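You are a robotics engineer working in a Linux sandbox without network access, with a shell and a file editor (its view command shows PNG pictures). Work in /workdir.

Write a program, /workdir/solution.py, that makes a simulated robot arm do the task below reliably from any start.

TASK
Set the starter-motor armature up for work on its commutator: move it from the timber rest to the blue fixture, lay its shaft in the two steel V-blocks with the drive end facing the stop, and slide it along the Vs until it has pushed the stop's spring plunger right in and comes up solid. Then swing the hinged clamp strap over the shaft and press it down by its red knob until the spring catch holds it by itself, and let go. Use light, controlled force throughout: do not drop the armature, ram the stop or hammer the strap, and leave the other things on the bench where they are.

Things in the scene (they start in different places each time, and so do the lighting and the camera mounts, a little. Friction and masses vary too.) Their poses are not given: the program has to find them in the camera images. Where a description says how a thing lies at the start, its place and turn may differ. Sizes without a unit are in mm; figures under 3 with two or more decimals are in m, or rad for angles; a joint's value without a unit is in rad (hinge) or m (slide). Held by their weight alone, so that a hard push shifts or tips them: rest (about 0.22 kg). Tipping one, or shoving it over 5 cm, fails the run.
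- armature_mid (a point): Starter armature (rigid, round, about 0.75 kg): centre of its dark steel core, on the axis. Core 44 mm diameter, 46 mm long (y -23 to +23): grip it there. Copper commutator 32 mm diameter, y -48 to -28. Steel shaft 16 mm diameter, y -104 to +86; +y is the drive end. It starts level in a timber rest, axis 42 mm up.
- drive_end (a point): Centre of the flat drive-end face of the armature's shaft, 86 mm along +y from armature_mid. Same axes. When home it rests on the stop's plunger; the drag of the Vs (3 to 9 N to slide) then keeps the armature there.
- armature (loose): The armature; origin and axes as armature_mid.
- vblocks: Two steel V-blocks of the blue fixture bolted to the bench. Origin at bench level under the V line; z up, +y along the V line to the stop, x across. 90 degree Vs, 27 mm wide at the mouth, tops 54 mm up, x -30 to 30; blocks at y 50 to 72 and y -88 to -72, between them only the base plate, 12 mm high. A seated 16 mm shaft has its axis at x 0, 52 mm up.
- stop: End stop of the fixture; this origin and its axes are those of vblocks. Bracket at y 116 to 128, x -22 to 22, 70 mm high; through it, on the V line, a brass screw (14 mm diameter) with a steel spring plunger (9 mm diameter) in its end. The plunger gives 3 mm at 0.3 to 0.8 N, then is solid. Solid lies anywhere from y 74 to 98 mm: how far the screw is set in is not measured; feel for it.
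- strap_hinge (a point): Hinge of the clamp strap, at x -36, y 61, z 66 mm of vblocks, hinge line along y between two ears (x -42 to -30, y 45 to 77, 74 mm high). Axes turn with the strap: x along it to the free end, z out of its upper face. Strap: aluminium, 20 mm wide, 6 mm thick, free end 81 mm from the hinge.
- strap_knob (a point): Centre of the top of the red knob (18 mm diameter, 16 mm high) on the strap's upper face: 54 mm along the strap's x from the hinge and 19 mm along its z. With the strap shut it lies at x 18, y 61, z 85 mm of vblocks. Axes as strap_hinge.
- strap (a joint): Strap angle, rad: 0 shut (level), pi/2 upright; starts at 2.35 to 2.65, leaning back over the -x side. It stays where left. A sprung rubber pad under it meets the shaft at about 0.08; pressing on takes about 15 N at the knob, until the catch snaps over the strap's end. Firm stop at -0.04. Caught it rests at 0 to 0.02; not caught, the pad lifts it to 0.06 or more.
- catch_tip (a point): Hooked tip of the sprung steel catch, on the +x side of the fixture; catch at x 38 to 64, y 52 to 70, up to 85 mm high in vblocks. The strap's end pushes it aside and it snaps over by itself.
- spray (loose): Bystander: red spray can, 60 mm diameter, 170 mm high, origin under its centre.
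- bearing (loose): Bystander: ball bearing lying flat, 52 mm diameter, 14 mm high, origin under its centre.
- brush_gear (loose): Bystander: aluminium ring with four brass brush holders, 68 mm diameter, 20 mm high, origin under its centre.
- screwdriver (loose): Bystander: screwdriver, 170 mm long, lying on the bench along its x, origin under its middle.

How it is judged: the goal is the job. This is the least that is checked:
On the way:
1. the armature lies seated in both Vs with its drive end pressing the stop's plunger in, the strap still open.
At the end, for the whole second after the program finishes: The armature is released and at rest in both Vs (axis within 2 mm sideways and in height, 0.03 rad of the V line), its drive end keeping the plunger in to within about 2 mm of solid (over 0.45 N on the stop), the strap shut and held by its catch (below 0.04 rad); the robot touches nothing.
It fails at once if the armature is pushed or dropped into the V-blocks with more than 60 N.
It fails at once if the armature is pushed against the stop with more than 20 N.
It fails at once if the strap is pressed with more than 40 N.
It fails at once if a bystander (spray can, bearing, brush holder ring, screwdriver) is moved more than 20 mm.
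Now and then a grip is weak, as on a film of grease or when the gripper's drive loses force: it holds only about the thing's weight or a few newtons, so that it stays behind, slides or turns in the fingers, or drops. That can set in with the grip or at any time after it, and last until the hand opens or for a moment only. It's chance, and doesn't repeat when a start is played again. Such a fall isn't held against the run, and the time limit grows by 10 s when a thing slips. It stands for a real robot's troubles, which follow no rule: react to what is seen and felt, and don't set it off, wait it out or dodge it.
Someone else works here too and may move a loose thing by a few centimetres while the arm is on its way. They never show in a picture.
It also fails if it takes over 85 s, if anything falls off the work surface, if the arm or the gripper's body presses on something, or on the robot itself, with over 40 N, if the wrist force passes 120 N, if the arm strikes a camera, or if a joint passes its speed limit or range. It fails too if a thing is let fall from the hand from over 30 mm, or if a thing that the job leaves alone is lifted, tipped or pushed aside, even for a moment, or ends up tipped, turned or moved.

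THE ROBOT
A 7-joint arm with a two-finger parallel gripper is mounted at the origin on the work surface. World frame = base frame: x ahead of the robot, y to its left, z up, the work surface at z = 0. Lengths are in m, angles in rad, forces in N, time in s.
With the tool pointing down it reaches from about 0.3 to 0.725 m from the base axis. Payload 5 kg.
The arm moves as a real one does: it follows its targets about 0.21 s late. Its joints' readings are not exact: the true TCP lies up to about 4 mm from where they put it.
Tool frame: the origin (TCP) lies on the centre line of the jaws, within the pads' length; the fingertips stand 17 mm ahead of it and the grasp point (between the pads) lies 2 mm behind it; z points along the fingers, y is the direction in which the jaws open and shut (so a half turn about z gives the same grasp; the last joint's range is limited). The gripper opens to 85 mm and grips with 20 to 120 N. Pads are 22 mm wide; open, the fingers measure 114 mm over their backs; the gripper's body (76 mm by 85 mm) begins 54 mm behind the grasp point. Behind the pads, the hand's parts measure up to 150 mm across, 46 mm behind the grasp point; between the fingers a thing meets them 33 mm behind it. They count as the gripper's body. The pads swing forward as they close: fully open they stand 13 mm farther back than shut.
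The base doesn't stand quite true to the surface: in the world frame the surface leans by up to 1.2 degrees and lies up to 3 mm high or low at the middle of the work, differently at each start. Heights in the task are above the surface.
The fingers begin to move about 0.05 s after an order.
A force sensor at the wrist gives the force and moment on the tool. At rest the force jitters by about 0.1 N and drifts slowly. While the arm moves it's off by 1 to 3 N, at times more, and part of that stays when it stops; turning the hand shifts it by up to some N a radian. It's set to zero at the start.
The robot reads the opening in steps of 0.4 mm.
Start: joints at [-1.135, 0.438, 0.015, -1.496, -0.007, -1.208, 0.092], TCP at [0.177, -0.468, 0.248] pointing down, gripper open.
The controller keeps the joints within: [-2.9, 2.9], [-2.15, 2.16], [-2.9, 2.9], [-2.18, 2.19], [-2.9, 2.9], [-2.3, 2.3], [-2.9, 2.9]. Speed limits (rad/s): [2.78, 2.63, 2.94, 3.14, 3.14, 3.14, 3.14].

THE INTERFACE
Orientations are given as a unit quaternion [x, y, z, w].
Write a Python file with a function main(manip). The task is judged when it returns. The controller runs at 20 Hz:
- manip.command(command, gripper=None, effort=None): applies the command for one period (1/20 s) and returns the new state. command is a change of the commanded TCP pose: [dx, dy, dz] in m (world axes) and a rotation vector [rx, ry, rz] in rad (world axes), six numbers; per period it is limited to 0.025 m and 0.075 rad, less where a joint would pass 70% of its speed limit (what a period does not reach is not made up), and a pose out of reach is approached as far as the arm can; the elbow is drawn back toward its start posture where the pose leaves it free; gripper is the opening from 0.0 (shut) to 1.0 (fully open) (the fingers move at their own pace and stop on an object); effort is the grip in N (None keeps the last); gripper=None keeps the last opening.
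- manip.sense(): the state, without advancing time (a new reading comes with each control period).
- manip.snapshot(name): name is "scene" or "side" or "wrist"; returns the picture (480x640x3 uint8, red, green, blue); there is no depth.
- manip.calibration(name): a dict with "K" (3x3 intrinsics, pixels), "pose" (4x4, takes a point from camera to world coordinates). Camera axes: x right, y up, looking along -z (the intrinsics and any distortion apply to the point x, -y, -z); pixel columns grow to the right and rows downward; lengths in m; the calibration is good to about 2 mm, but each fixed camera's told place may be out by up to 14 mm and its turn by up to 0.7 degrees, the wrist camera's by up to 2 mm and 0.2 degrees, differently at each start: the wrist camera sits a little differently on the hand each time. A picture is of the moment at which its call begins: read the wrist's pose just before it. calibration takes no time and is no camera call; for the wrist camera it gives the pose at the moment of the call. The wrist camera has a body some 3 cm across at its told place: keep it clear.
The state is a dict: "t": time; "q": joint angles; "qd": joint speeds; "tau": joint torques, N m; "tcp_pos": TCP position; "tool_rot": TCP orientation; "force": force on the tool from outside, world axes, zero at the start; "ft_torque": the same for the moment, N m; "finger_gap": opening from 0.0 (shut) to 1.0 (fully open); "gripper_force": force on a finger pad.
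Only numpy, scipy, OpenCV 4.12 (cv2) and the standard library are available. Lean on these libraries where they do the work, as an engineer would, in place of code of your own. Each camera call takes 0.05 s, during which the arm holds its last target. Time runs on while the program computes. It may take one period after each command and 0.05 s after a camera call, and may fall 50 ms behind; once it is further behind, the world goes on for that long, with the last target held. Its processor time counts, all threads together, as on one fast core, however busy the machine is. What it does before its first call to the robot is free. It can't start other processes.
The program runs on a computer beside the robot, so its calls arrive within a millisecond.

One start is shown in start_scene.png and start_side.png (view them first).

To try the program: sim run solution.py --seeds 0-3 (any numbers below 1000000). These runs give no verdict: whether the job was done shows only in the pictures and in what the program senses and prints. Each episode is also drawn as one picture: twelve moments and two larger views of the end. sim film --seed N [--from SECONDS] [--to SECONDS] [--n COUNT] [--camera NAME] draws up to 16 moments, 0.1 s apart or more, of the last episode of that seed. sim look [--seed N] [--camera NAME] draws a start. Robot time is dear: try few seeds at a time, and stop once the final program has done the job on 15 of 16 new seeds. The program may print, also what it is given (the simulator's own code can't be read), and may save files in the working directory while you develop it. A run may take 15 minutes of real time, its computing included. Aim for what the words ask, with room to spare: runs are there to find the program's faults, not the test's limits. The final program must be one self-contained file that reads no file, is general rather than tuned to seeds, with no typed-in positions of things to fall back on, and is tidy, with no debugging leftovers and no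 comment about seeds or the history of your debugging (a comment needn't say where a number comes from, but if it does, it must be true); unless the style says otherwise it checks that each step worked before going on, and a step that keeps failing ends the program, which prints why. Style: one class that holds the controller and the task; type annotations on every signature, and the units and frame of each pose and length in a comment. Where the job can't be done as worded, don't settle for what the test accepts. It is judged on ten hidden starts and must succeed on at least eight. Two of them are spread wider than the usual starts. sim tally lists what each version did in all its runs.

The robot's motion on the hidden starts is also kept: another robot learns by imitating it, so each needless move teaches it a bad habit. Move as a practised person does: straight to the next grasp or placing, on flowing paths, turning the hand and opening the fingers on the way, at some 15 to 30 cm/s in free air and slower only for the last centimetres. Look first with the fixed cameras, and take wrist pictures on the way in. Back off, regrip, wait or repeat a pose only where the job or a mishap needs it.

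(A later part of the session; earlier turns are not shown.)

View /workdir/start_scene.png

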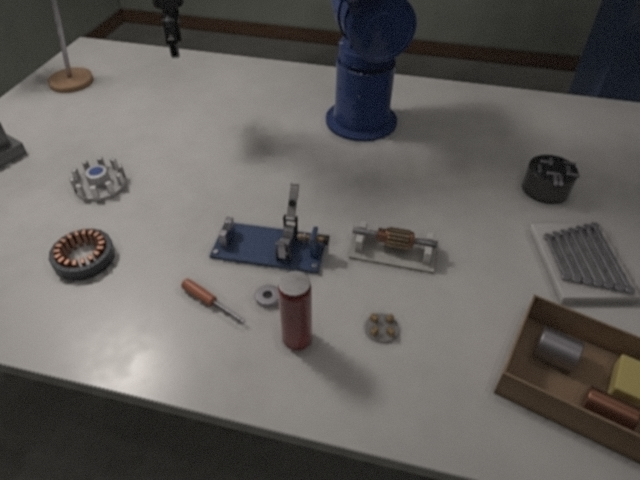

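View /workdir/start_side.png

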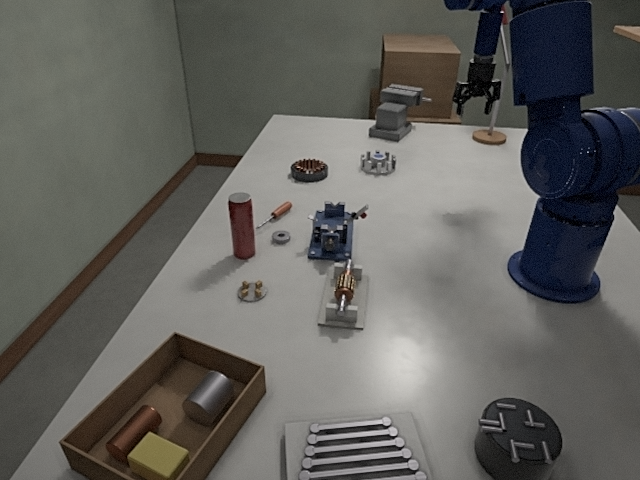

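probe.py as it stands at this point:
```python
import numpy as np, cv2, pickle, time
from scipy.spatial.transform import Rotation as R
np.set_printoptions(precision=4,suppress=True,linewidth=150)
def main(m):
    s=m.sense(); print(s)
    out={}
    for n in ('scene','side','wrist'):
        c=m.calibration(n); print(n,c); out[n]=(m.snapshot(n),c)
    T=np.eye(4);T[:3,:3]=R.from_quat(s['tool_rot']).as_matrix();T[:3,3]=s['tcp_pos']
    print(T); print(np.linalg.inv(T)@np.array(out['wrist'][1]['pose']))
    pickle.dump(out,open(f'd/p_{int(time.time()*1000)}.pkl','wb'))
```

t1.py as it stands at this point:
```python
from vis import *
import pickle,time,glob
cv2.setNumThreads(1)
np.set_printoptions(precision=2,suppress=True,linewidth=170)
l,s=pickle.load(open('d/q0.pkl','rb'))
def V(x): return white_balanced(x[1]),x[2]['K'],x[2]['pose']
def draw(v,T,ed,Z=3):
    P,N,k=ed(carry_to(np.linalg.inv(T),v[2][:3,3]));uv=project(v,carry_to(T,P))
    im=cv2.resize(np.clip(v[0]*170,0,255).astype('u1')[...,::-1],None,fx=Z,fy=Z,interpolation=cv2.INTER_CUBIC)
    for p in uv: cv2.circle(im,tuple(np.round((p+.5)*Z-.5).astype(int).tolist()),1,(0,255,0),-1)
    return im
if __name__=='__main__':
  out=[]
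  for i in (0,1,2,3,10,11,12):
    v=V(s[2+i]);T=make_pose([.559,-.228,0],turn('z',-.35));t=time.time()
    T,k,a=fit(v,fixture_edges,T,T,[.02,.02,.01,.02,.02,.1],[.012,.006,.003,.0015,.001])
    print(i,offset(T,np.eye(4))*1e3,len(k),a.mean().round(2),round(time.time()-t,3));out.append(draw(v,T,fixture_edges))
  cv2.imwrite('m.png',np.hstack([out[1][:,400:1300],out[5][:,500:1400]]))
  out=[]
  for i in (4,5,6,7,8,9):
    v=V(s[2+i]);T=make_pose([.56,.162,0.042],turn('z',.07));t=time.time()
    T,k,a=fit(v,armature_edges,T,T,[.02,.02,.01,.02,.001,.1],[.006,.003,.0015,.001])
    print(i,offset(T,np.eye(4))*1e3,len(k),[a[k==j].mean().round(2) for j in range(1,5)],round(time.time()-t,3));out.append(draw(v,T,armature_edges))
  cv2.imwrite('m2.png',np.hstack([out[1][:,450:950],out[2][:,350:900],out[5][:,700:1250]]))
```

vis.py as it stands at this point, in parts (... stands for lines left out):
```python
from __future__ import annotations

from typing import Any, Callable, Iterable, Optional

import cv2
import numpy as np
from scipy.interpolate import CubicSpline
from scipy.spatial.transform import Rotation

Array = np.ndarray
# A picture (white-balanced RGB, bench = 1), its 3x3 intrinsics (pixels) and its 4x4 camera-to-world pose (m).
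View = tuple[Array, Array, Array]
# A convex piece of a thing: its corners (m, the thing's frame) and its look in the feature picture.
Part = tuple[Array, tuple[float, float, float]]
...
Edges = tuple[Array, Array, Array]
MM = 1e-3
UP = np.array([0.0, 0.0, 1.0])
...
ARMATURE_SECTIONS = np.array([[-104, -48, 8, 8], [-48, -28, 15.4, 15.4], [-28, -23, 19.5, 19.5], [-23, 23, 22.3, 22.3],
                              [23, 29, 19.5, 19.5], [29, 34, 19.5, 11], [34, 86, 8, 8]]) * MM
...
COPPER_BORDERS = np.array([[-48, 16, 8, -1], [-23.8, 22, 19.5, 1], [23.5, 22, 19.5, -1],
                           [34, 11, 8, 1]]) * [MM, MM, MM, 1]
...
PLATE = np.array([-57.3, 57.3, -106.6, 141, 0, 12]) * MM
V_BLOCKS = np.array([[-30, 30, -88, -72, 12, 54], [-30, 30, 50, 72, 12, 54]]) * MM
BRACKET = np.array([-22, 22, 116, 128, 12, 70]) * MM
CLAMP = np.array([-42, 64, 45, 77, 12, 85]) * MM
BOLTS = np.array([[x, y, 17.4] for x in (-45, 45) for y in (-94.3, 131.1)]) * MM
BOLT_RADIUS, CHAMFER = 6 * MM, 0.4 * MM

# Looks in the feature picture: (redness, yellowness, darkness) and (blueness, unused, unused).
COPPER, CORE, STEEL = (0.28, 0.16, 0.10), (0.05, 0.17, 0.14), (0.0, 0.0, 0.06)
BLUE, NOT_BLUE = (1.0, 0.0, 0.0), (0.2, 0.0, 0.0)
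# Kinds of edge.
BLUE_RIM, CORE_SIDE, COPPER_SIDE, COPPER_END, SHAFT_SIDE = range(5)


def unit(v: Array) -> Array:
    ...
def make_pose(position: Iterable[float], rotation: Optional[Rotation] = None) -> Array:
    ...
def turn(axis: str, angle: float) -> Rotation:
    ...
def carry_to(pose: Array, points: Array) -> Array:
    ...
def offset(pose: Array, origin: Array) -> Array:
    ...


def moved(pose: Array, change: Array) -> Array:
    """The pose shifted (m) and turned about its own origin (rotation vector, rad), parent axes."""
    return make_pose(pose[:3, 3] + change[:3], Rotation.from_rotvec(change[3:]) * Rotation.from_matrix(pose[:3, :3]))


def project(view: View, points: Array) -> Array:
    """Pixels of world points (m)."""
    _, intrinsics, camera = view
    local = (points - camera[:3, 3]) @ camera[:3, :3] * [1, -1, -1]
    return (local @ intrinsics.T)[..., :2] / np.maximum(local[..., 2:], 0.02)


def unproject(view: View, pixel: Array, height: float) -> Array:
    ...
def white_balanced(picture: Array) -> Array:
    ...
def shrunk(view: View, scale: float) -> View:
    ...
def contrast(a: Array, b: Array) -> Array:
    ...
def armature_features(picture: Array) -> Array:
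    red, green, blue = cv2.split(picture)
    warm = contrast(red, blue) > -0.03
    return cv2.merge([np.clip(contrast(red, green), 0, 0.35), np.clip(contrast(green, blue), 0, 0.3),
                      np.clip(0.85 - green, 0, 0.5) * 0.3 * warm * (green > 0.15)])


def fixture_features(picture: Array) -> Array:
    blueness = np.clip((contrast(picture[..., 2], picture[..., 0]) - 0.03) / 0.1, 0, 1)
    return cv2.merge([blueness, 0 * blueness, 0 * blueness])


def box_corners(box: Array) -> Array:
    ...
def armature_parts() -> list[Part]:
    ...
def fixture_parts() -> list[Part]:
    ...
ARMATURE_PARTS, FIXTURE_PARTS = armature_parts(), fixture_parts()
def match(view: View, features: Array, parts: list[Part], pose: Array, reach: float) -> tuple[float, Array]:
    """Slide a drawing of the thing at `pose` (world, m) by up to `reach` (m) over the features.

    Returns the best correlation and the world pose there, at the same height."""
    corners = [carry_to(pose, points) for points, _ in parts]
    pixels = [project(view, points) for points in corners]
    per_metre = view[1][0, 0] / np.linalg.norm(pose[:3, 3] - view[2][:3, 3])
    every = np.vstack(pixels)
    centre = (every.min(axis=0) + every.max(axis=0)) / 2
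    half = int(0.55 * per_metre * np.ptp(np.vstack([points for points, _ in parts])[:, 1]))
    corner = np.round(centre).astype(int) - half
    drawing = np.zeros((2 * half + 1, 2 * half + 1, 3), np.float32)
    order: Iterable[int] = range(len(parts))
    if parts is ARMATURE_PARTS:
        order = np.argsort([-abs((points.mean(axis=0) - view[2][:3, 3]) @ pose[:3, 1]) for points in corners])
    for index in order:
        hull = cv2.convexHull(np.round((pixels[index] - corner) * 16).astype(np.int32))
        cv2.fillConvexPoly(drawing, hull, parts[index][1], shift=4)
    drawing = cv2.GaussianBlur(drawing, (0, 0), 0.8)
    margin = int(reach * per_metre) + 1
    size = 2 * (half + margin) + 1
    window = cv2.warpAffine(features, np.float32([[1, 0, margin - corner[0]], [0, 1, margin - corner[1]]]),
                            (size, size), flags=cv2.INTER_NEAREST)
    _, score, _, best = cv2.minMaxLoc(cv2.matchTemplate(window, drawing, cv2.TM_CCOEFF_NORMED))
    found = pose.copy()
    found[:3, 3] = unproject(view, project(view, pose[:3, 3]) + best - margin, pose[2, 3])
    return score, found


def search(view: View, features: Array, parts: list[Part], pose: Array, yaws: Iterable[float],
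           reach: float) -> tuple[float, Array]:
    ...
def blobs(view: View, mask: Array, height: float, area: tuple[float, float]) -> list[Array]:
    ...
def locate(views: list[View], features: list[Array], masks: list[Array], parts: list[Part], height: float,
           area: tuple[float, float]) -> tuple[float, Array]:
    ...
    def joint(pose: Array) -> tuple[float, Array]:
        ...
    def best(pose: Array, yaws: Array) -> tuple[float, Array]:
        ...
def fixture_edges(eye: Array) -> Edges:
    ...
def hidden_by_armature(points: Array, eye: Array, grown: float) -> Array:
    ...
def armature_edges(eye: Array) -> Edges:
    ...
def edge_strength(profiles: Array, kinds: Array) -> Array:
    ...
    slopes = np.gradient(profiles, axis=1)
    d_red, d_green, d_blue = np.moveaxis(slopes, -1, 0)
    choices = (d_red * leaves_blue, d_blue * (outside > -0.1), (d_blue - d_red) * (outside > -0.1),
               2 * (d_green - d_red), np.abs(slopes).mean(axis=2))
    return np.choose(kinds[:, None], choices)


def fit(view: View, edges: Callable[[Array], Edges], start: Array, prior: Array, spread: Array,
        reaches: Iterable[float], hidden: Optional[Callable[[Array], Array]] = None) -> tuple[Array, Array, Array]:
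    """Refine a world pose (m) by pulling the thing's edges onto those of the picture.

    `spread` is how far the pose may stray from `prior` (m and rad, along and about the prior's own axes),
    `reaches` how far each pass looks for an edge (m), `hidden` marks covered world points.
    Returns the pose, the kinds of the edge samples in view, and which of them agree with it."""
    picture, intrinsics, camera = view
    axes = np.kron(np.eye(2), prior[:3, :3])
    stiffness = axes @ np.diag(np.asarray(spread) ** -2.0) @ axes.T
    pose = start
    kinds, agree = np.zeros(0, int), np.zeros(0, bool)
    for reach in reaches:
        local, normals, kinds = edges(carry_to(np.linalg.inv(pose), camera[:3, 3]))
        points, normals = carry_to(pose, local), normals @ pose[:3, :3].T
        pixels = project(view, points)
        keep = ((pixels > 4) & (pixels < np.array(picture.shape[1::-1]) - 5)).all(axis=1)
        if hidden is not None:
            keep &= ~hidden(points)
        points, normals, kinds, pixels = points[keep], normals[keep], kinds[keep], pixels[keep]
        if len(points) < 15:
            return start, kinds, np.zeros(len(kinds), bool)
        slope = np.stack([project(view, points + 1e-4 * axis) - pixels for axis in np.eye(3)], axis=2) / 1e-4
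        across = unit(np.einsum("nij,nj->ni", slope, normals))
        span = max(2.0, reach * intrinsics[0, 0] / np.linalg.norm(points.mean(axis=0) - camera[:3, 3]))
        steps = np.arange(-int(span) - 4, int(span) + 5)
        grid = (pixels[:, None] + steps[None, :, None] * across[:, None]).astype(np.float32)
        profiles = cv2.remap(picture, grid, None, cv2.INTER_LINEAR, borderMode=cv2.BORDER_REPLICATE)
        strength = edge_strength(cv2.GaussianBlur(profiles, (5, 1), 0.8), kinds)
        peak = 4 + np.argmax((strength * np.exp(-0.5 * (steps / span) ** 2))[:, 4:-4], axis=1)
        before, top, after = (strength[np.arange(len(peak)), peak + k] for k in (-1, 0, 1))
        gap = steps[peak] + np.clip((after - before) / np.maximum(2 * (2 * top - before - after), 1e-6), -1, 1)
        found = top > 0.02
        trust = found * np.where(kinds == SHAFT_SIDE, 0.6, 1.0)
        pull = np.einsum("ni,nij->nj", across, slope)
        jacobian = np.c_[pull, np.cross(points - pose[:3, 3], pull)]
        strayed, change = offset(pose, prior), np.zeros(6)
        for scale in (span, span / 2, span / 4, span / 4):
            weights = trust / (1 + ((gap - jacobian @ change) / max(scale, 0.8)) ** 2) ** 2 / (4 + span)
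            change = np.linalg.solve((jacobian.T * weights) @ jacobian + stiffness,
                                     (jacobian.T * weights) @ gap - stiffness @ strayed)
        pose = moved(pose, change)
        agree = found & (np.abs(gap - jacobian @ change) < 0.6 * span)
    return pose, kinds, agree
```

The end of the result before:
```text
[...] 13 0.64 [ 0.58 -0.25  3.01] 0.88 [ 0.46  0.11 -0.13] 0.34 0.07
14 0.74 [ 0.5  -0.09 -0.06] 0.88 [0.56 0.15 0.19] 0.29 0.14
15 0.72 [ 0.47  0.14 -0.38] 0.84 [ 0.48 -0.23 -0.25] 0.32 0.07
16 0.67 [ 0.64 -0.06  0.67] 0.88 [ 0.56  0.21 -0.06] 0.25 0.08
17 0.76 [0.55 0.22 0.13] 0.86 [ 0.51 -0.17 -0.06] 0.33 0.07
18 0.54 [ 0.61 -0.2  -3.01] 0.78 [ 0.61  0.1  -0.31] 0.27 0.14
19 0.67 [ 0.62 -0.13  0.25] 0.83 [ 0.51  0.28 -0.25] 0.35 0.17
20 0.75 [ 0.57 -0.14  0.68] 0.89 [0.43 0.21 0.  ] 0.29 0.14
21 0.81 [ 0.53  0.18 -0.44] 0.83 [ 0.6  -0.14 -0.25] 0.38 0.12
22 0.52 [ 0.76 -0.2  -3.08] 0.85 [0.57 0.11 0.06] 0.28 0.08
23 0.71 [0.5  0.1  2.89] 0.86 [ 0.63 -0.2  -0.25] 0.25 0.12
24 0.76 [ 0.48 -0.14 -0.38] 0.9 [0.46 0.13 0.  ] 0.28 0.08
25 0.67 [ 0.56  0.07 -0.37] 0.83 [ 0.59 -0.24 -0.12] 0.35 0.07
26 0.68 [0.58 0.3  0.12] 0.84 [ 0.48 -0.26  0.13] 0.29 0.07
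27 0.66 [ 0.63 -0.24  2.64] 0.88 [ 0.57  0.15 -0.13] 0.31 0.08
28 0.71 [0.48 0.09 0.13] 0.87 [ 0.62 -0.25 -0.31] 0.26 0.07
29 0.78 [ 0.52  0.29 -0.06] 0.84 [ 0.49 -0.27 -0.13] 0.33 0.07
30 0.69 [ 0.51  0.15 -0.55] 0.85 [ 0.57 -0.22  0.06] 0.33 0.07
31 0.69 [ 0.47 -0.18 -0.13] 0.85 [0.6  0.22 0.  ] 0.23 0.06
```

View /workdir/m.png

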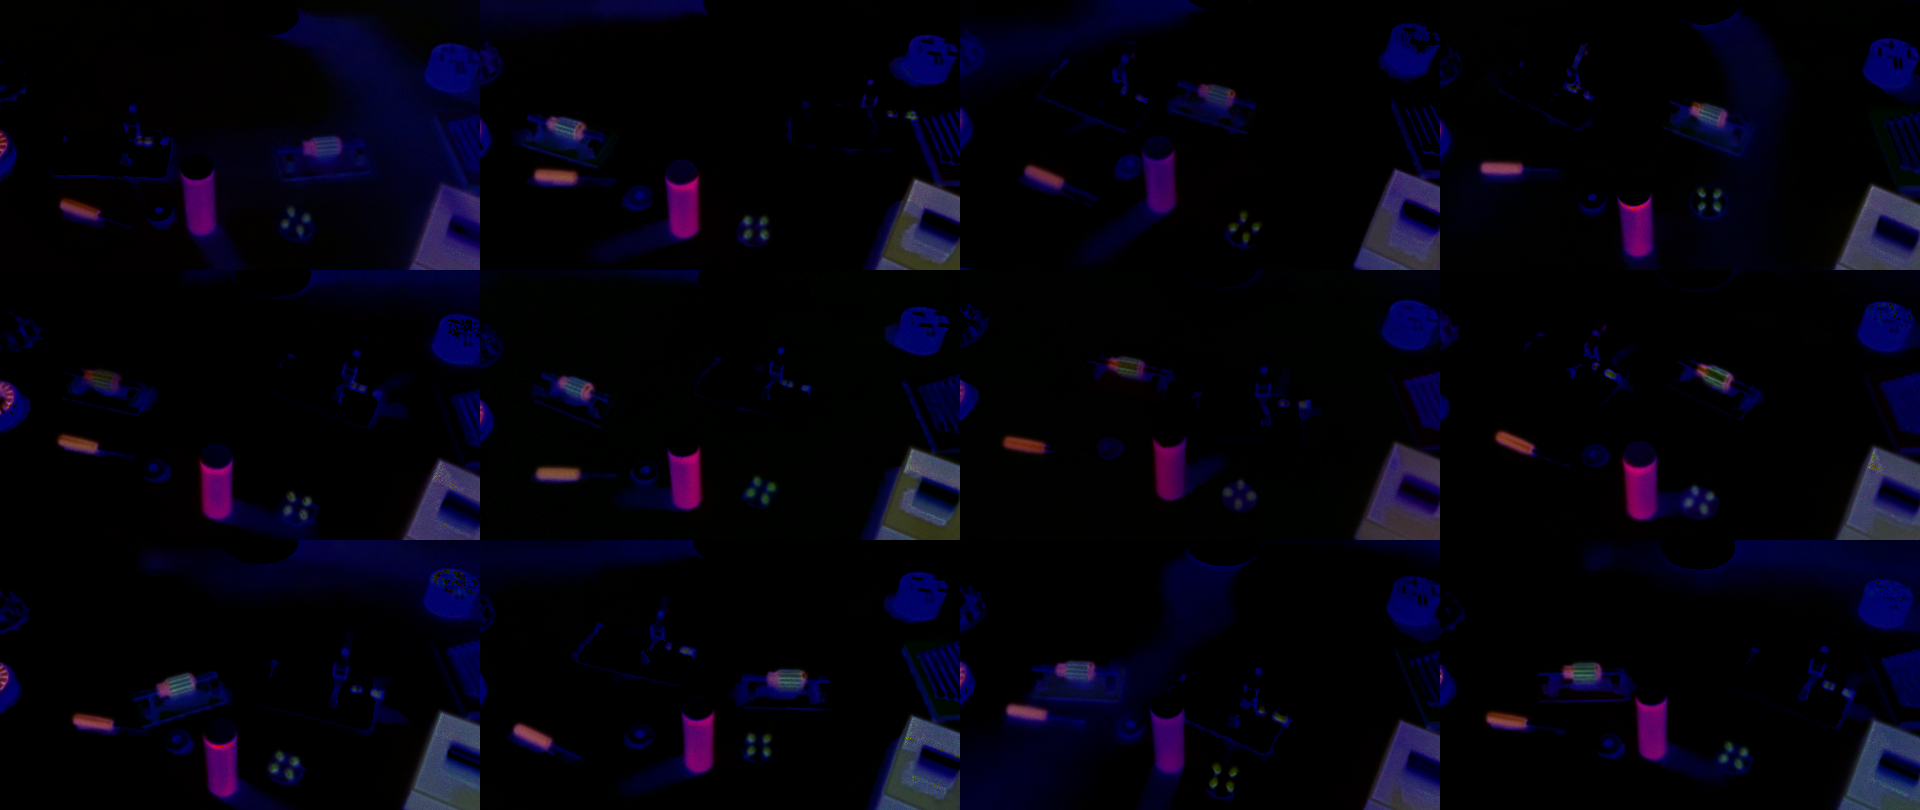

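```bash
cd /workdir; rm d/p_*; cat > probe.py <<'E'
import pickle,time
def main(m):
    out={n:(m.snapshot(n),m.calibration(n)) for n in ('scene','side')}
    pickle.dump(out,open(f'd/p_{time.time_ns()}.pkl','wb'))
E
sim run probe.py --seeds 8-23 | grep -c ran
python3 - <<'E'
t=open('vis.py').read()
a=t.index("    return cv2.merge([np.clip(contrast(red, green)");b=t.index("def fixture_features")
t=t[:a]+'''    redness = contrast(red, green)
    return cv2.merge([np.clip(redness, 0, 0.2), np.clip(1.5 * contrast(green, blue) - 0.8 * np.abs(redness), 0, 0.2),
                      np.clip(0.85 - green, 0, 0.5) * 0.2 * warm * (green > 0.15)])


'''+t[b:]
t=t.replace("(0.28, 0.16, 0.10), (0.05, 0.17, 0.14), (0.0, 0.0, 0.06)","(0.2, 0.04, 0.06), (0.0, 0.17, 0.09), (0.0, 0.0, 0.04)")
open('vis.py','w').write(t)
E
cat > t3.py <<'E'
from t1 import *
import vis
out=[]
for f in sorted(glob.glob('d/p_*')):
    o=pickle.load(open(f,'rb'));vs=[(white_balanced(o[n][0]),o[n][1]['K'],o[n][1]['pose']) for n in ('scene','side')]
    t=time.time();fa=[armature_features(v[0]) for v in vs]
    ms=[cv2.blur(f[...,0]+f[...,1],(3,3))>.08 for f in fa]
    sa,A=locate(vs,fa,ms,ARMATURE_PARTS,.042,(6e-4,6e-3));t1=time.time()
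    oth=[p for v,m in zip(vs,ms) for p in blobs(v,m,.042,(6e-4,6e-3)) if np.linalg.norm(p-A[:3,3])>.08]
    so=max(np.mean([match(v,f,ARMATURE_PARTS,make_pose(p,turn('z',y)),.03)[0] for v,f in zip(vs,fa)]) for p in oth for y in np.arange(0,6.28,.26))
    fl=np.mean([match(v,f,ARMATURE_PARTS,moved(A,np.r_[0,0,0,0,0,np.pi]),.03)[0] for v,f in zip(vs,fa)])
    t2=time.time();sm=[shrunk(v,.5) for v in vs];ff=[fixture_features(v[0]) for v in sm]
    sf,F=locate(sm,ff,[f[...,0]>.3 for f in ff],FIXTURE_PARTS,0,(4e-3,5e-2));t3=time.time()
    ffl=np.mean([match(v,f,FIXTURE_PARTS,moved(F,np.r_[0,0,0,0,0,np.pi]),.05)[0] for v,f in zip(sm,ff)])
    print(np.array([sa,so,fl]),offset(A,np.eye(4))[[0,1,5]],np.array([sf,ffl]),offset(F,np.eye(4))[[0,1,5]],round(t1-t,2),round(t3-t2,2))
    im=o['scene'][0][...,::-1].copy()
    for T,ed in((A,armature_edges),(F,fixture_edges)):
        for p in project(vs[0],carry_to(T,ed(carry_to(np.linalg.inv(T),vs[0][2][:3,3]))[0])).astype(int): im[p[1],p[0]]=(0,255,0)
    out.append(im[110:380,90:570])
cv2.imwrite('m.png',np.vstack([np.hstack(out[i:i+4]) for i in range(0,16,4)]))
E
OMP_NUM_THREADS=1 python3 t3.py
```

View /workdir/m.png

```text
16
[0.65 0.32 0.6 ] [0.56 0.22 0.31] [0.78 0.7 ] [ 0.64 -0.26  0.13] 0.21 0.1
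[0.66 0.37 0.63] [ 0.5   0.11 -0.25] [0.82 0.71] [ 0.48 -0.3  -0.31] 0.22 0.05
[0.47 0.31 0.48] [ 0.63 -0.25  3.08] [0.88 0.78] [0.46 0.33 0.13] 0.29 0.07
[0.67 0.37 0.65] [ 0.49  0.1  -0.19] [0.84 0.72] [ 0.51 -0.2  -0.25] 0.24 0.06
[0.63 0.36 0.62] [ 0.57 -0.26 -0.25] [0.9  0.77] [ 0.46  0.1  -0.19] 0.3 0.06
[0.68 0.33 0.64] [ 0.53 -0.11 -0.06] [0.88 0.77] [0.59 0.14 0.19] 0.21 0.07
[0.46 0.36 0.45] [ 0.59 -0.27 -0.12] [0.85 0.7 ] [ 0.45  0.2  -0.19] 0.2 0.13
[0.71 0.38 0.66] [ 0.48  0.14 -0.38] [0.83 0.72] [ 0.49 -0.22 -0.31] 0.28 0.06
[0.74 0.32 0.7 ] [0.56 0.21 0.13] [0.86 0.76] [ 0.51 -0.17 -0.06] 0.3 0.06
[0.65 0.31 0.61] [ 0.65 -0.06  0.55] [0.88 0.76] [ 0.59  0.2  -0.12] 0.26 0.07
[0.53 0.36 0.52] [ 0.62 -0.19 -3.01] [0.78 0.66] [ 0.62  0.11 -0.31] 0.29 0.12
[0.68 0.31 0.65] [ 0.61 -0.14  0.19] [0.83 0.71] [ 0.5   0.28 -0.31] 0.24 0.14
[0.71 0.36 0.67] [ 0.57 -0.13  0.61] [0.88 0.76] [0.46 0.22 0.  ] 0.21 0.07
[0.74 0.37 0.7 ] [ 0.55  0.18 -0.5 ] [0.84 0.76] [ 0.6  -0.15 -0.31] 0.34 0.06
[0.71 0.39 0.69] [ 0.6  -0.12  0.25] [0.87 0.73] [0.56 0.1  0.06] 0.27 0.06
[0.73 0.38 0.68] [ 0.48  0.13 -0.31] [0.87 0.76] [ 0.6  -0.18 -0.25] 0.22 0.06
```

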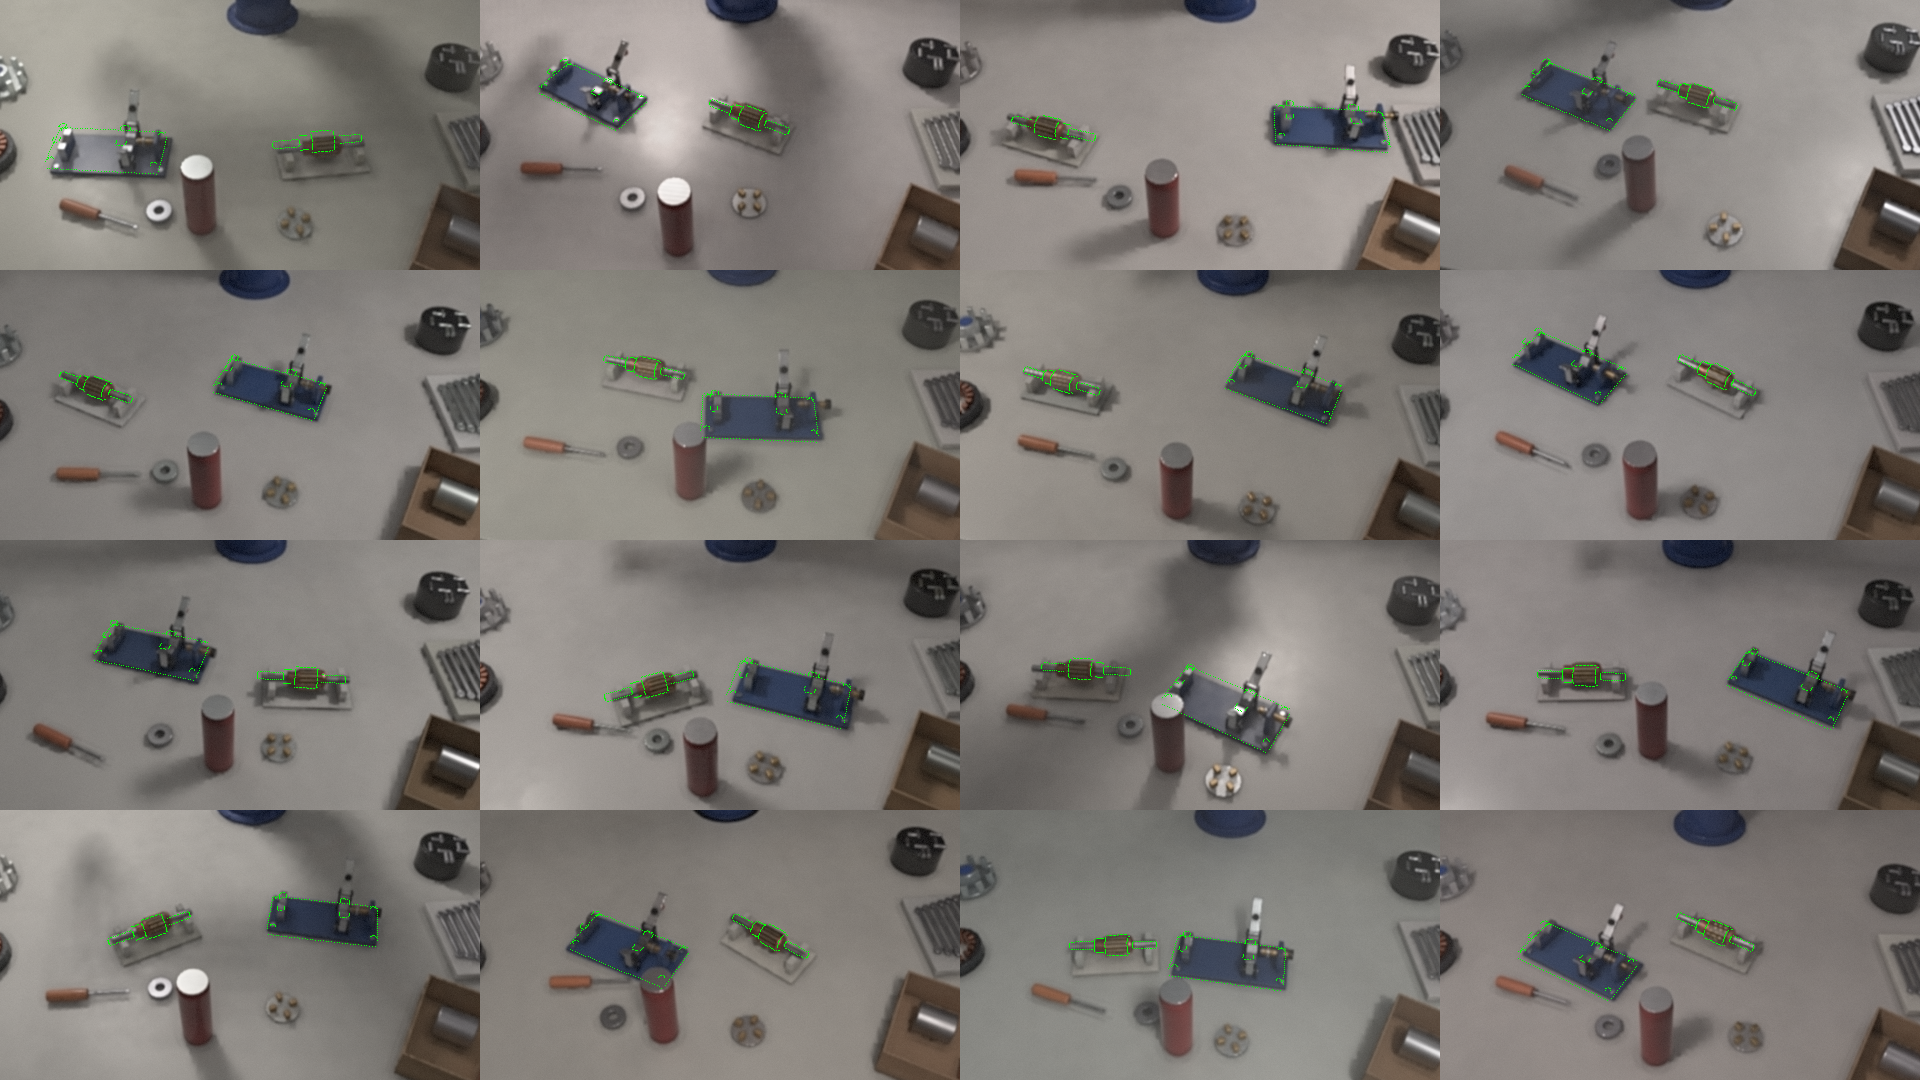

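```bash
cd /workdir; python3 - <<'E'
t=open('vis.py').read()
t=t.replace("from scipy.interpolate import CubicSpline\n","from scipy.ndimage import gaussian_filter1d\n")
# template cropped to the drawing
a=t.index("    centre = (every.min");b=t.index("    order: Iterable")
t=t[:a]+'''    border = 0.018 * per_metre
    corner = np.floor(every.min(axis=0) - border).astype(int)
    size = np.minimum(np.ceil(every.max(axis=0) + border).astype(int) - corner, 300)
    drawing = np.zeros((size[1], size[0], 3), np.float32)
'''+t[b:]
t=t.replace("    size = 2 * (half + margin) + 1\n","").replace("(size, size), flags","(size + 2 * margin).tolist(), flags")
t=t.replace('''prior: Array, spread: Array,
        reaches: Iterable[float], hidden: Optional[Callable[[Array], Array]] = None) -> tuple[Array, Array, Array]:''','''prior: Array, doubt: Array,
        reaches: Iterable[float],
        hidden: Optional[Callable[[Array], Array]] = None) -> tuple[Array, Array, Array, Array]:''')
t=t.replace('''    axes = np.kron(np.eye(2), prior[:3, :3])
    stiffness = axes @ np.diag(np.asarray(spread) ** -2.0) @ axes.T
''','''    stiffness = information = np.linalg.inv(doubt)
''')
t=t.replace("return start, kinds, np.zeros","return start, doubt, kinds, np.zeros")
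t=t.replace('''            change = np.linalg.solve((jacobian.T * weights) @ jacobian + stiffness,
                                     (jacobian.T * weights) @ gap - stiffness @ strayed)''','''            information = (jacobian.T * weights) @ jacobian + stiffness
            change = np.linalg.solve(information, (jacobian.T * weights) @ gap - stiffness @ strayed)''')
t=t.replace("    return pose, kinds, agree","    return pose, np.linalg.inv(information), kinds, agree")
t=t.replace("def project(",'''def covariance(pose: Array, spread: Iterable[float]) -> Array:
    """6x6 covariance in world axes of deviations (m and rad) along and about the pose's own axes."""
    axes = np.kron(np.eye(2), pose[:3, :3])
    return axes @ np.diag(np.square(spread)) @ axes.T


def project(''')
open('vis.py','w').write(t)
E
OMP_NUM_THREADS=1 python3 t3.py
cat > ctl.py <<'E'


def hand_pose(hand: Array) -> Array:
    return make_pose(hand[:3], Rotation.from_rotvec([hand[3], hand[4], 0]) * turn("z", hand[5]) * turn("x", np.pi))


def hand_vector(pose: Array) -> Array:
    back = -pose[:3, 2]
    tilt = np.cross(UP, back) / np.sinc(np.arccos(np.clip(back[2], -1, 1)) / np.pi)
    ahead = Rotation.from_rotvec(-tilt).apply(pose[:3, 0])
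    bearing = np.arctan2(pose[1, 3], pose[0, 3])
    return np.r_[pose[:3, 3], tilt[:2], bearing + wrapped(np.arctan2(ahead[1], ahead[0]) - bearing)]


def wrapped(angle: float) -> float:
    return (angle + np.pi) % (2 * np.pi) - np.pi


def limited(v: Array, size: float) -> Array:
    return v * min(1.0, size / max(np.linalg.norm(v), 1e-12))


def timed_path(points: list[Array], speed: float, rounding: float, end_speed: float) -> tuple[Array, Array]:
    points = np.array(points)
    legs = np.diff(points, axis=0)
    lengths = np.maximum(np.linalg.norm(legs[:, :3], axis=1), np.linalg.norm(legs[:, 3:], axis=1) * 0.05) + 1e-5
    marks = np.r_[0, np.cumsum(lengths)]
    along, step = np.linspace(0, marks[-1], int(marks[-1] / 0.002) + 8, retstep=True)
    path = np.array([np.interp(along, marks, column) for column in points.T]).T
    pad = len(path) - 1
    path = gaussian_filter1d(np.pad(path, ((pad, pad), (0, 0)), "reflect", reflect_type="odd"),
                             min(rounding / step, pad / 5), axis=0)[pad:-pad]
    slope = np.gradient(path, step, axis=0)
    bend = np.linalg.norm(np.gradient(slope[:, :3], step, axis=0), axis=1)
    top = np.minimum.reduce([np.full(len(path), speed), np.sqrt(ACCELERATION / (bend + 1e-6)),
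                             TURN_RATE / (np.linalg.norm(slope[:, 3:], axis=1) + 1e-6),
                             end_speed + 0.02 + 4.0 * (marks[-1] - along)])
    top[0], top[-1] = 0.02, end_speed
    pace = np.sqrt((top[None] ** 2 + 2 * ACCELERATION * np.abs(along[:, None] - along[None])).min(axis=1))
    return np.r_[0, np.cumsum(2 * step / (pace[1:] + pace[:-1]))], path


PERIOD = 0.05
ACCELERATION, TURN_RATE, CRUISE = 0.6, 1.1, 0.25
STROKE = 0.085
GRIP_AT, GRIP_DEPTH = -0.006, 0.005
LAY_AT = np.array([0, 0.0665 - 0.086, 0.052])
HINGE = np.array([-0.036, 0.061, 0.066])


class Job:
    def __init__(self, manip: Any) -> None:
        self.manip = manip
        self.state = manip.sense()
        self.target = hand_vector(self.tool())
        self.held = None
        self.last_look = -1.0

    def tool(self) -> Array:
        return make_pose(self.state["tcp_pos"], Rotation.from_quat(self.state["tool_rot"]))

    def note(self, *a):
        print(f"{self.state['t']:.2f}", *a)
        self.manip.marks.append((self.state['t'], a[0]))

    def step(self, wanted=None, opening=None, effort=None):
        change = np.zeros(6) if wanted is None else wanted - self.target
        after = self.target + np.r_[limited(change[:3], 0.023), limited(change[3:], 0.062)]
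        command = offset(hand_pose(after), hand_pose(self.target))
        self.state = self.manip.command(command, None if opening is None else opening / STROKE, effort)
        self.target = after

    def view(self, name):
        cal = self.manip.calibration(name)
        self.seen_from = self.tool()
        return white_balanced(self.manip.snapshot(name)), np.asarray(cal["K"]), np.asarray(cal["pose"])

    def travel(self, points, speed=CRUISE, rounding=0.025, end_speed=0.01, goal=None, look=None, each=None):
        times, path = timed_path([self.target, *points], speed, rounding, end_speed)
        clock, shift, then = 0.0, np.zeros(6), self.state["t"] - PERIOD
        while clock < times[-1]:
            clock += np.clip(self.state["t"] - then, PERIOD, 2 * PERIOD)
            then = self.state["t"]
            if goal is not None:
                error = goal() - points[-1] - shift
                shift += np.r_[limited(0.3 * error[:3], 0.005), limited(0.3 * error[3:], 0.025)]
            self.step(np.array([np.interp(clock, times, c) for c in path.T]) + shift)
            if each: each()
            if look is not None and self.state["t"] - self.last_look > 0.29:
                self.last_look = self.state["t"]
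                look()
                self.state = self.manip.sense()

    def survey(self):
        views = [self.view(n) for n in ("scene", "side")]
        fa = [armature_features(v[0]) for v in views]
        sa, self.armature = locate(views, fa, [cv2.blur(f[..., 0] + f[..., 1], (3, 3)) > .08 for f in fa], ARMATURE_PARTS, .042, (6e-4, 6e-3))
        sm = [shrunk(v, .5) for v in views]; ff = [fixture_features(v[0]) for v in sm]
        sf, self.fixture = locate(sm, ff, [f[..., 0] > .3 for f in ff], FIXTURE_PARTS, 0, (4e-3, 5e-2))
        self.fixture_doubt = covariance(self.fixture, [.012, .012, .004, .012, .012, .06])
        self.state = self.manip.sense()
        self.note("survey", sa, P(self.armature), sf, P(self.fixture))

    def in_view(self, view, point, margin):
        px = project(view, point)
        return bool(margin < px[0] < 640 - margin and margin < px[1] < 480 - margin)

    def see_fixture(self, view):
        if not any(self.in_view(view, carry_to(self.fixture, [0, y, 0.02]), 60) for y in (-0.04, 0.07)):
            return
        hidden = None
        if self.held is not None:
            inv = np.linalg.inv(self.seen_from @ self.held)
            hidden = lambda p: hidden_by_armature(carry_to(inv, p), carry_to(inv, view[2][:3, 3]), 0.003)
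        doubt = self.fixture_doubt + covariance(self.fixture, [.0008] * 3 + [.002] * 3)
        reach = max(0.004, 2.2 * np.sqrt(np.linalg.eigvalsh(doubt[:2, :2])[-1]))
        pose, doubt, kinds, agree = fit(view, fixture_edges, self.fixture, self.fixture, doubt, np.geomspace(reach, 0.001, 4 + int(reach / .007)), hidden)
        ok = agree.sum() > 30 and agree.mean() > 0.4
        self.note("fix", ok, P(pose), len(agree), agree.sum(), np.sqrt(np.diag(doubt)) * 1e3)
        if ok:
            self.fixture, self.fixture_doubt = pose, doubt

    def see_armature(self, view):
        if not self.in_view(view, self.armature[:3, 3], 70):
            return
        small = shrunk(view, min(0.6, 0.7 * np.linalg.norm(self.armature[:3, 3] - view[2][:3, 3])))
        f = armature_features(small[0])
        score, pose = search(small, f, ARMATURE_PARTS, self.armature, [-.3, -.15, 0, .15, .3, np.pi], 0.05)
        score, pose = search(small, f, ARMATURE_PARTS, pose, [-.1, -.05, 0, .05, .1], 0.006)
        pose, _, kinds, agree = fit(view, armature_edges, pose, pose, covariance(pose, [.02, .02, .003, .008, .001, .05]), [.005, .003, .002, .001, .001])
        ok = score > .5 and agree.mean() > .45
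        self.note("arm", ok, round(score, 2), P(pose), len(agree), agree.sum())
        if ok: self.armature = pose

    def see_held(self, view):
        prior = self.seen_from @ self.held
        pose, d, kinds, agree = fit(view, armature_edges, prior, prior, covariance(prior, [.0015, .004, .002, .03, .001, .01]), [.004, .002, .001, .0007])
        h = np.linalg.inv(self.seen_from) @ pose
        self.note("held", offset(h, self.held0) * 1e3, [(int(agree[kinds == k].sum()), int((kinds == k).sum())) for k in range(1, 5)], np.sqrt(np.diag(d)) * 1e3)
        self.held = h

    def grasp(self):
        options = [hand_vector(self.armature @ make_pose([0, GRIP_AT, -GRIP_DEPTH], turn("z", s * np.pi / 2) * turn("x", np.pi))) for s in (-1, 1)]
        return min(options, key=lambda h: abs(h[5] - self.target[5]))

    def lay(self, up):
        return hand_vector(self.fixture @ make_pose(LAY_AT + [0, 0, up]) @ np.linalg.inv(self.held))

    def wrench(self):
        Rm = self.fixture[:3, :3]
        return np.r_[self.state["force"] @ Rm, self.state["ft_torque"] @ Rm]

    def nudge(self, v):
        Rm = self.fixture[:3, :3]
        self.step(self.target + np.r_[Rm @ v[:3], Rm @ v[3:]] * PERIOD)

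    def where(self):
        return carry_to(np.linalg.inv(self.fixture), self.state["tcp_pos"])

    def run(self):
        self.survey()
        def look():
            v = self.view("wrist"); self.see_armature(v); self.see_fixture(v)
        g = self.grasp(); Z = np.r_[UP, 0, 0, 0]
        self.step(opening=0.07)
        mid = g + Z * .17; mid[:2] += limited(self.target[:2] - g[:2], .1)
        self.travel([mid, g + Z * .11, g], goal=self.grasp, look=look)
        for _ in range(10):
            if np.linalg.norm(self.state["tcp_pos"] - self.target[:3]) < .003: break
            self.step()
        self.note("close")
        self.step(opening=0, effort=60)
        for _ in range(30):
            self.step()
            if self.state["gripper_force"] > 40: break
        self.note("closed", self.state["finger_gap"] * 85, self.state["gripper_force"])
        self.held = self.held0 = np.linalg.inv(self.tool()) @ self.armature
        def look():
            v = self.view("wrist"); self.see_held(v); self.see_fixture(v)
        look()
        p = self.lay(.008); a = self.target.copy(); a[2] = .15; b = p.copy(); b[2] = .15
        self.travel([a, b, p], goal=lambda: self.lay(.008), look=look)
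        for _ in range(4): self.step(self.lay(.008))
        self.note("lower", self.where() * 1e3)
        W = []
        for _ in range(4):
            self.nudge(np.array([0, 0, -.006, 0, 0, 0])); W.append(self.wrench())
        zero = np.mean(W, 0)
        for _ in range(80):
            self.nudge(np.array([0, 0, -.006, 0, 0, 0]))
            if (self.wrench() - zero)[2] > 3: break
        self.note("touch", self.where() * 1e3)
        for _ in range(12): self.step()
        look()
        self.note("slide")
        y0 = None
        for i in range(220):
            w = self.wrench() - zero
            self.nudge(np.array([np.clip(w[0] * .0003, -.003, .003), .004, np.clip((w[2] - 5) * .0003, -.003, .003), 0, 0, 0]))
            if -w[1] > 11: break
        self.note("solid", self.where() * 1e3)
        for _ in range(8): self.step()
        look()
        for _ in range(30):
            w = self.wrench() - zero
            if -w[1] < 4: break
            self.nudge(np.array([0, -.002, 0, 0, 0, 0]))
        self.note("open")
        self.step(opening=.065)
        for _ in range(8): self.step()
        look()
        self.armature = self.tool() @ self.held; self.held = None
        def at(x, z): return hand_vector(self.fixture @ make_pose(HINGE + [x, 0, z + .017], turn("x", np.pi)))
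        pts = []
        for th in np.linspace(2.72, 1.6, 10):
            pts.append(at(.081 * np.cos(th) - .003 * np.sin(th) - .011, .081 * np.sin(th) + .003 * np.cos(th) - np.interp(th, [2.1, 2.72], [.009, .017])))
        for th in np.linspace(1.5, 1.05, 4):
            pts.append(at(.072 * np.cos(th) - .003 * np.sin(th) - .011, .072 * np.sin(th) + .003 * np.cos(th)))
        for th in np.linspace(.95, .25, 7):
            pts.append(at(.063 * np.cos(th) - .019 * np.sin(th) + np.interp(th, [.25, 1.05], [-.003, .007]), .063 * np.sin(th) + .019 * np.cos(th)))
        a = self.target + Z * .06
        b = at(-.105, .085); c = at(-.098, .02)
        mid = (a + b) / 2; mid[2] = b[2]
        def each():
            if self.state["tcp_pos"][2] > a[2] - .02 and not shut: shut.append(1); self.step(opening=0)
        shut = []
        def look():
            v = self.view("wrist"); self.see_armature(v); self.see_fixture(v)
        self.travel([a, mid, b, c], rounding=.015, look=look, each=each)
        self.note("sweep")
        self.travel(pts, speed=.1, rounding=.004)
        for _ in range(4): self.step()
        self.view("wrist")
        self.note("press", self.where() * 1e3)
        zero = self.wrench()
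        for _ in range(140):
            self.nudge(np.array([0, 0, -.005, 0, 0, 0]))
            if (self.wrench() - zero)[2] > 24: break
        self.note("pressed", self.where() * 1e3)
        for _ in range(6): self.step()
        for _ in range(40): self.nudge(np.array([0, 0, .006, 0, 0, 0]))
        self.travel([self.target + Z * .05])
        self.view("wrist")
        self.note("done")


def P(T): return offset(T, np.eye(4)) * 1e3
E
cat > harness.py <<'E'

import pickle as _pk, time as _tm, traceback as _tb
class _Rec:
    def __init__(s,m): s.m=m; s.log=[]; s.shots=[]; s.marks=[]
    def sense(s): return s.m.sense()
    def calibration(s,n): return s.m.calibration(n)
    def snapshot(s,n):
        c=s.m.calibration(n);st=s.m.sense();im=s.m.snapshot(n);s.shots.append((n,im,c,st));return im
    def command(s,c,gripper=None,effort=None):
        st=s.m.command(c,gripper,effort);s.log.append((st,np.array(c),gripper));return st
def main(m):
    np.set_printoptions(precision=1,suppress=True,linewidth=200)
    r=_Rec(m);j=Job(r)
    try: j.run()
    except Exception: print(_tb.format_exc())
    f=f'd/r_{_tm.time_ns()%10**13}.pkl';print(f)
    _pk.dump(dict(log=r.log,shots=r.shots,marks=r.marks,F=j.fixture),open(f,'wb'))
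E
cat vis.py ctl.py harness.py > dev.py; sim run dev.py --seeds 1
```

```text
[0.69 0.36 0.63] [0.56 0.22 0.31] [0.71 0.62] [ 0.65 -0.26  0.13] 0.2 0.09
[0.69 0.46 0.64] [ 0.5   0.11 -0.19] [0.81 0.69] [ 0.48 -0.3  -0.31] 0.18 0.05
[0.62 0.44 0.63] [ 0.64 -0.23  3.08] [0.86 0.73] [0.46 0.33 0.19] 0.24 0.07
[0.68 0.38 0.66] [ 0.49  0.1  -0.19] [0.82 0.7 ] [ 0.51 -0.2  -0.25] 0.21 0.06
[0.76 0.48 0.74] [ 0.57 -0.26 -0.25] [0.88 0.75] [ 0.46  0.1  -0.19] 0.28 0.06
[0.68 0.44 0.64] [ 0.53 -0.11 -0.06] [0.84 0.7 ] [0.59 0.14 0.25] 0.17 0.06
[0.58 0.44 0.55] [ 0.59 -0.28 -0.06] [0.83 0.66] [ 0.45  0.2  -0.19] 0.17 0.12
[0.71 0.43 0.66] [ 0.48  0.15 -0.38] [0.81 0.7 ] [ 0.49 -0.22 -0.31] 0.23 0.06
[0.73 0.48 0.68] [0.56 0.21 0.13] [0.83 0.71] [ 0.51 -0.17 -0.06] 0.25 0.06
[0.7  0.4  0.64] [ 0.65 -0.07  0.55] [0.86 0.73] [ 0.59  0.2  -0.13] 0.22 0.07
[0.7  0.42 0.67] [ 0.62 -0.19  0.19] [0.77 0.65] [ 0.63  0.11 -0.31] 0.25 0.12
[0.71 0.4  0.67] [ 0.61 -0.14  0.25] [0.83 0.71] [ 0.5   0.28 -0.31] 0.2 0.14
[0.73 0.48 0.67] [ 0.57 -0.13  0.61] [0.85 0.7 ] [ 0.46  0.22 -0.06] 0.18 0.07
[0.74 0.44 0.69] [ 0.55  0.18 -0.49] [0.83 0.73] [ 0.6  -0.15 -0.31] 0.31 0.06
[0.75 0.47 0.71] [ 0.6  -0.13  0.31] [0.84 0.68] [0.56 0.1  0.06] 0.23 0.07
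[0.73 0.45 0.68] [ 0.48  0.12 -0.25] [0.86 0.76] [ 0.6  -0.18 -0.31] 0.2 0.06
seed 1: ran (34.79 s, 0.34 s of it while the program computed)
  peaks (forces smoothed over 0.04 s; joint_speed as a share of its limit): {'wrist_N': 59.06, 'joint_speed': 0.32}
  printed:
    0.44 survey 0.6855478286743164 [ 606.  -118.4   42.     0.     0.   440. ] 0.8662744164466858 [550.5 123.3   0.    0.    0.  250. ]
    2.64 arm True 0.69 [ 599.4 -120.6   38.8   -1.1   -0.2  355.2] 159 101
    2.94 arm True 0.74 [ 599.2 -120.    37.7   -1.5   -0.3  359.7] 159 114
    3.24 arm True 0.74 [ 599.  -120.    37.4   -1.6   -0.3  364.3] 157 110
    3.54 arm True 0.72 [ 598.8 -119.9   37.3   -1.7   -0.3  362.2] 127 81
    3.99 close
    4.24 closed 42.52786885245902 58.21332335472107
    4.24 held [-0.3 -1.1 -0.7  0.   3.8 -3.4] [(14, 27), (0, 18), (12, 30), (15, 24)] [ 0.4  0.6  1.1 21.2  8.1  6.4]
    4.34 held [-0.2 -1.  -1.   0.   1.7 -3.8] [(14, 27), (0, 18), (13, 30), (15, 24)] [ 0.3  0.6  1.  20.7  8.   6.1]
    4.64 held [ 1.2 -1.1 -0.3 -0.  -8.3 -2.2] [(13, 28), (0, 18), (12, 30), (17, 24)] [ 0.3  0.5  0.9 20.6  8.   5.8]
    4.94 held [  1.1  -1.3  -0.3  -0.  -10.4  -0.8] [(5, 28), (0, 18), (2, 30), (9, 24)] [ 0.4  0.9  1.2 25.3  9.6  5.6]
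    5.24 held [  1.    1.    0.3  -0.1 -14.7   4.1] [(6, 28), (9, 18), (0, 30), (11, 24)] [ 1.3  3.3  1.2 23.   8.6  7.5]
    5.54 held [  0.6   1.6   0.7  -0.1 -21.2   7.7] [(7, 28), (0, 18), (0, 30), (10, 24)] [ 1.3  3.4  1.5 24.5  8.2  7. ]
    5.84 held [  2.5   2.5   1.1  -0.1 -26.1   8.2] [(3, 29), (2, 18), (1, 30), (0, 24)] [ 0.5  1.2  1.6 25.8  7.7  8.8]
    5.84 fix False [544.5 125.6  -0.1   0.5   0.  259.2] 38 30 [ 1.1  1.1  3.8 11.9 12.1  9.6]
    6.14 held [  2.8   3.5   1.8  -0.1 -26.7   8.7] [(2, 29), (0, 18), (0, 30), (2, 24)] [ 1.2  3.6  1.7 27.4  7.5  8.5]
    6.14 fix True [543.4 125.6  -3.4   4.4   1.9 256.8] 81 68 [ 0.3  0.4  1.6  8.3 11.7  4.4]
    6.44 held [  3.    3.1   1.8  -0.1 -25.8   7.7] [(7, 30), (0, 18), (0, 30), (2, 24)] [ 1.1  3.7  1.4 28.5  7.5  8.1]
    6.44 fix True [543.2 125.2  -4.    3.6   5.6 257.1] 91 83 [ 0.2  0.3  1.   6.6 10.7  2.8]
    6.74 held [  2.9   2.9   1.7  -0.1 -25.4   7.2] [(3, 30), (0, 18), (0, 30), (3, 24)] [ 1.   3.8  1.7 27.4  7.2  7.7]
    6.74 fix True [543.2 125.   -4.2   3.9   7.5 257.1] 105 89 [ 0.2  0.2  0.6  5.  10.1  2.2]
    7.04 lower [  2.8 -24.3  60.5]
    11.24 touch [  2.8 -24.5  35. ]
    11.84 held [  2.6   4.6   1.5  -0.1 -27.5  10.3] [(5, 30), (0, 18), (0, 30), (5, 24)] [ 1.1  3.7  1.6 28.7  7.6  8.1]
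    11.84 fix True [543.2 124.8  -4.2   3.9  10.6 256.6] 95 77 [0.2 0.2 0.5 4.1 9.1 2.2]
    11.84 slide
    18.54 solid [ 3.5 -0.3 31.5]
    18.94 held [  3.    5.3   2.1  -0.1 -26.6  10.1] [(5, 30), (0, 18), (0, 30), (0, 24)] [ 1.1  3.7  1.5 28.2  7.3  9.6]
    18.94 fix True [543.  124.7  -4.2   4.2  14.3 256.1] 66 53 [0.2 0.4 0.4 4.1 7.  2.2]
    20.49 open
    20.94 held [  2.9   6.3   2.1  -0.2 -27.8  13.2] [(2, 30), (0, 18), (0, 30), (5, 24)] [ 1.2  3.9  2.  28.9  7.6  8.2]
    20.94 fix True [543.  124.6  -4.3   4.3  16.4 255.9] 66 51 [0.2 0.3 0.4 4.2 5.8 2.3]
    21.04 arm False 0.23 [ 586.9  121.4   28.5    5.     7.9 -151.7] 99 4
    21.04 fix True [543.1 124.5  -4.3   4.6  17.6 255.9] 66 48 [0.2 0.3 0.4 4.3 4.8 2.4]
    21.34 arm False 0.14 [589.9 132.6  28.4   2.9   8.9 360.6] 90 5
    21.34 fix True [543.1 124.6  -4.2   4.8  18.4 256.1] 86 68 [0.2 0.3 0.5 4.3 4.7 2.2]
    21.64 arm False 0.23 [ 582.4  180.5   28.1    5.     7.9 -134.2] 132 8
    21.64 fix True [542.9 125.   -4.    5.2  19.4 256.2] 124 86 [0.2 0.3 0.5 4.2 4.6 2. ]
    21.94 arm False 0.18 [  519.3   193.6    28.1    12.7    -4.9 -2884.7] 142 18
    21.94 fix True [542.2 125.2  -3.8   6.3  20.6 256.3] 162 96 [0.2 0.2 0.5 3.9 4.5 1.9]
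    22.24 arm False 0.1 [  518.3   198.7    28.4    13.     -4.9 -2974.2] 170 17
    22.24 fix True [541.4 125.1  -3.7   7.   21.  256.5] 142 98 [0.2 0.3 0.5 3.7 4.6 1.8]
    22.54 fix True [540.4 124.8  -3.6   7.5  21.1 256.1] 98 70 [0.2 0.4 0.8 3.8 4.8 1.9]
    23.54 sweep
    25.94 press [ 23.8  61.4 122. ]
    30.49 pressed [26.1 60.7 99.7]
    33.44 done
    d/r_3855878601955.pkl
seed 1 drawn, picture: /workdir/pics/film_20_1.png
1 run
```

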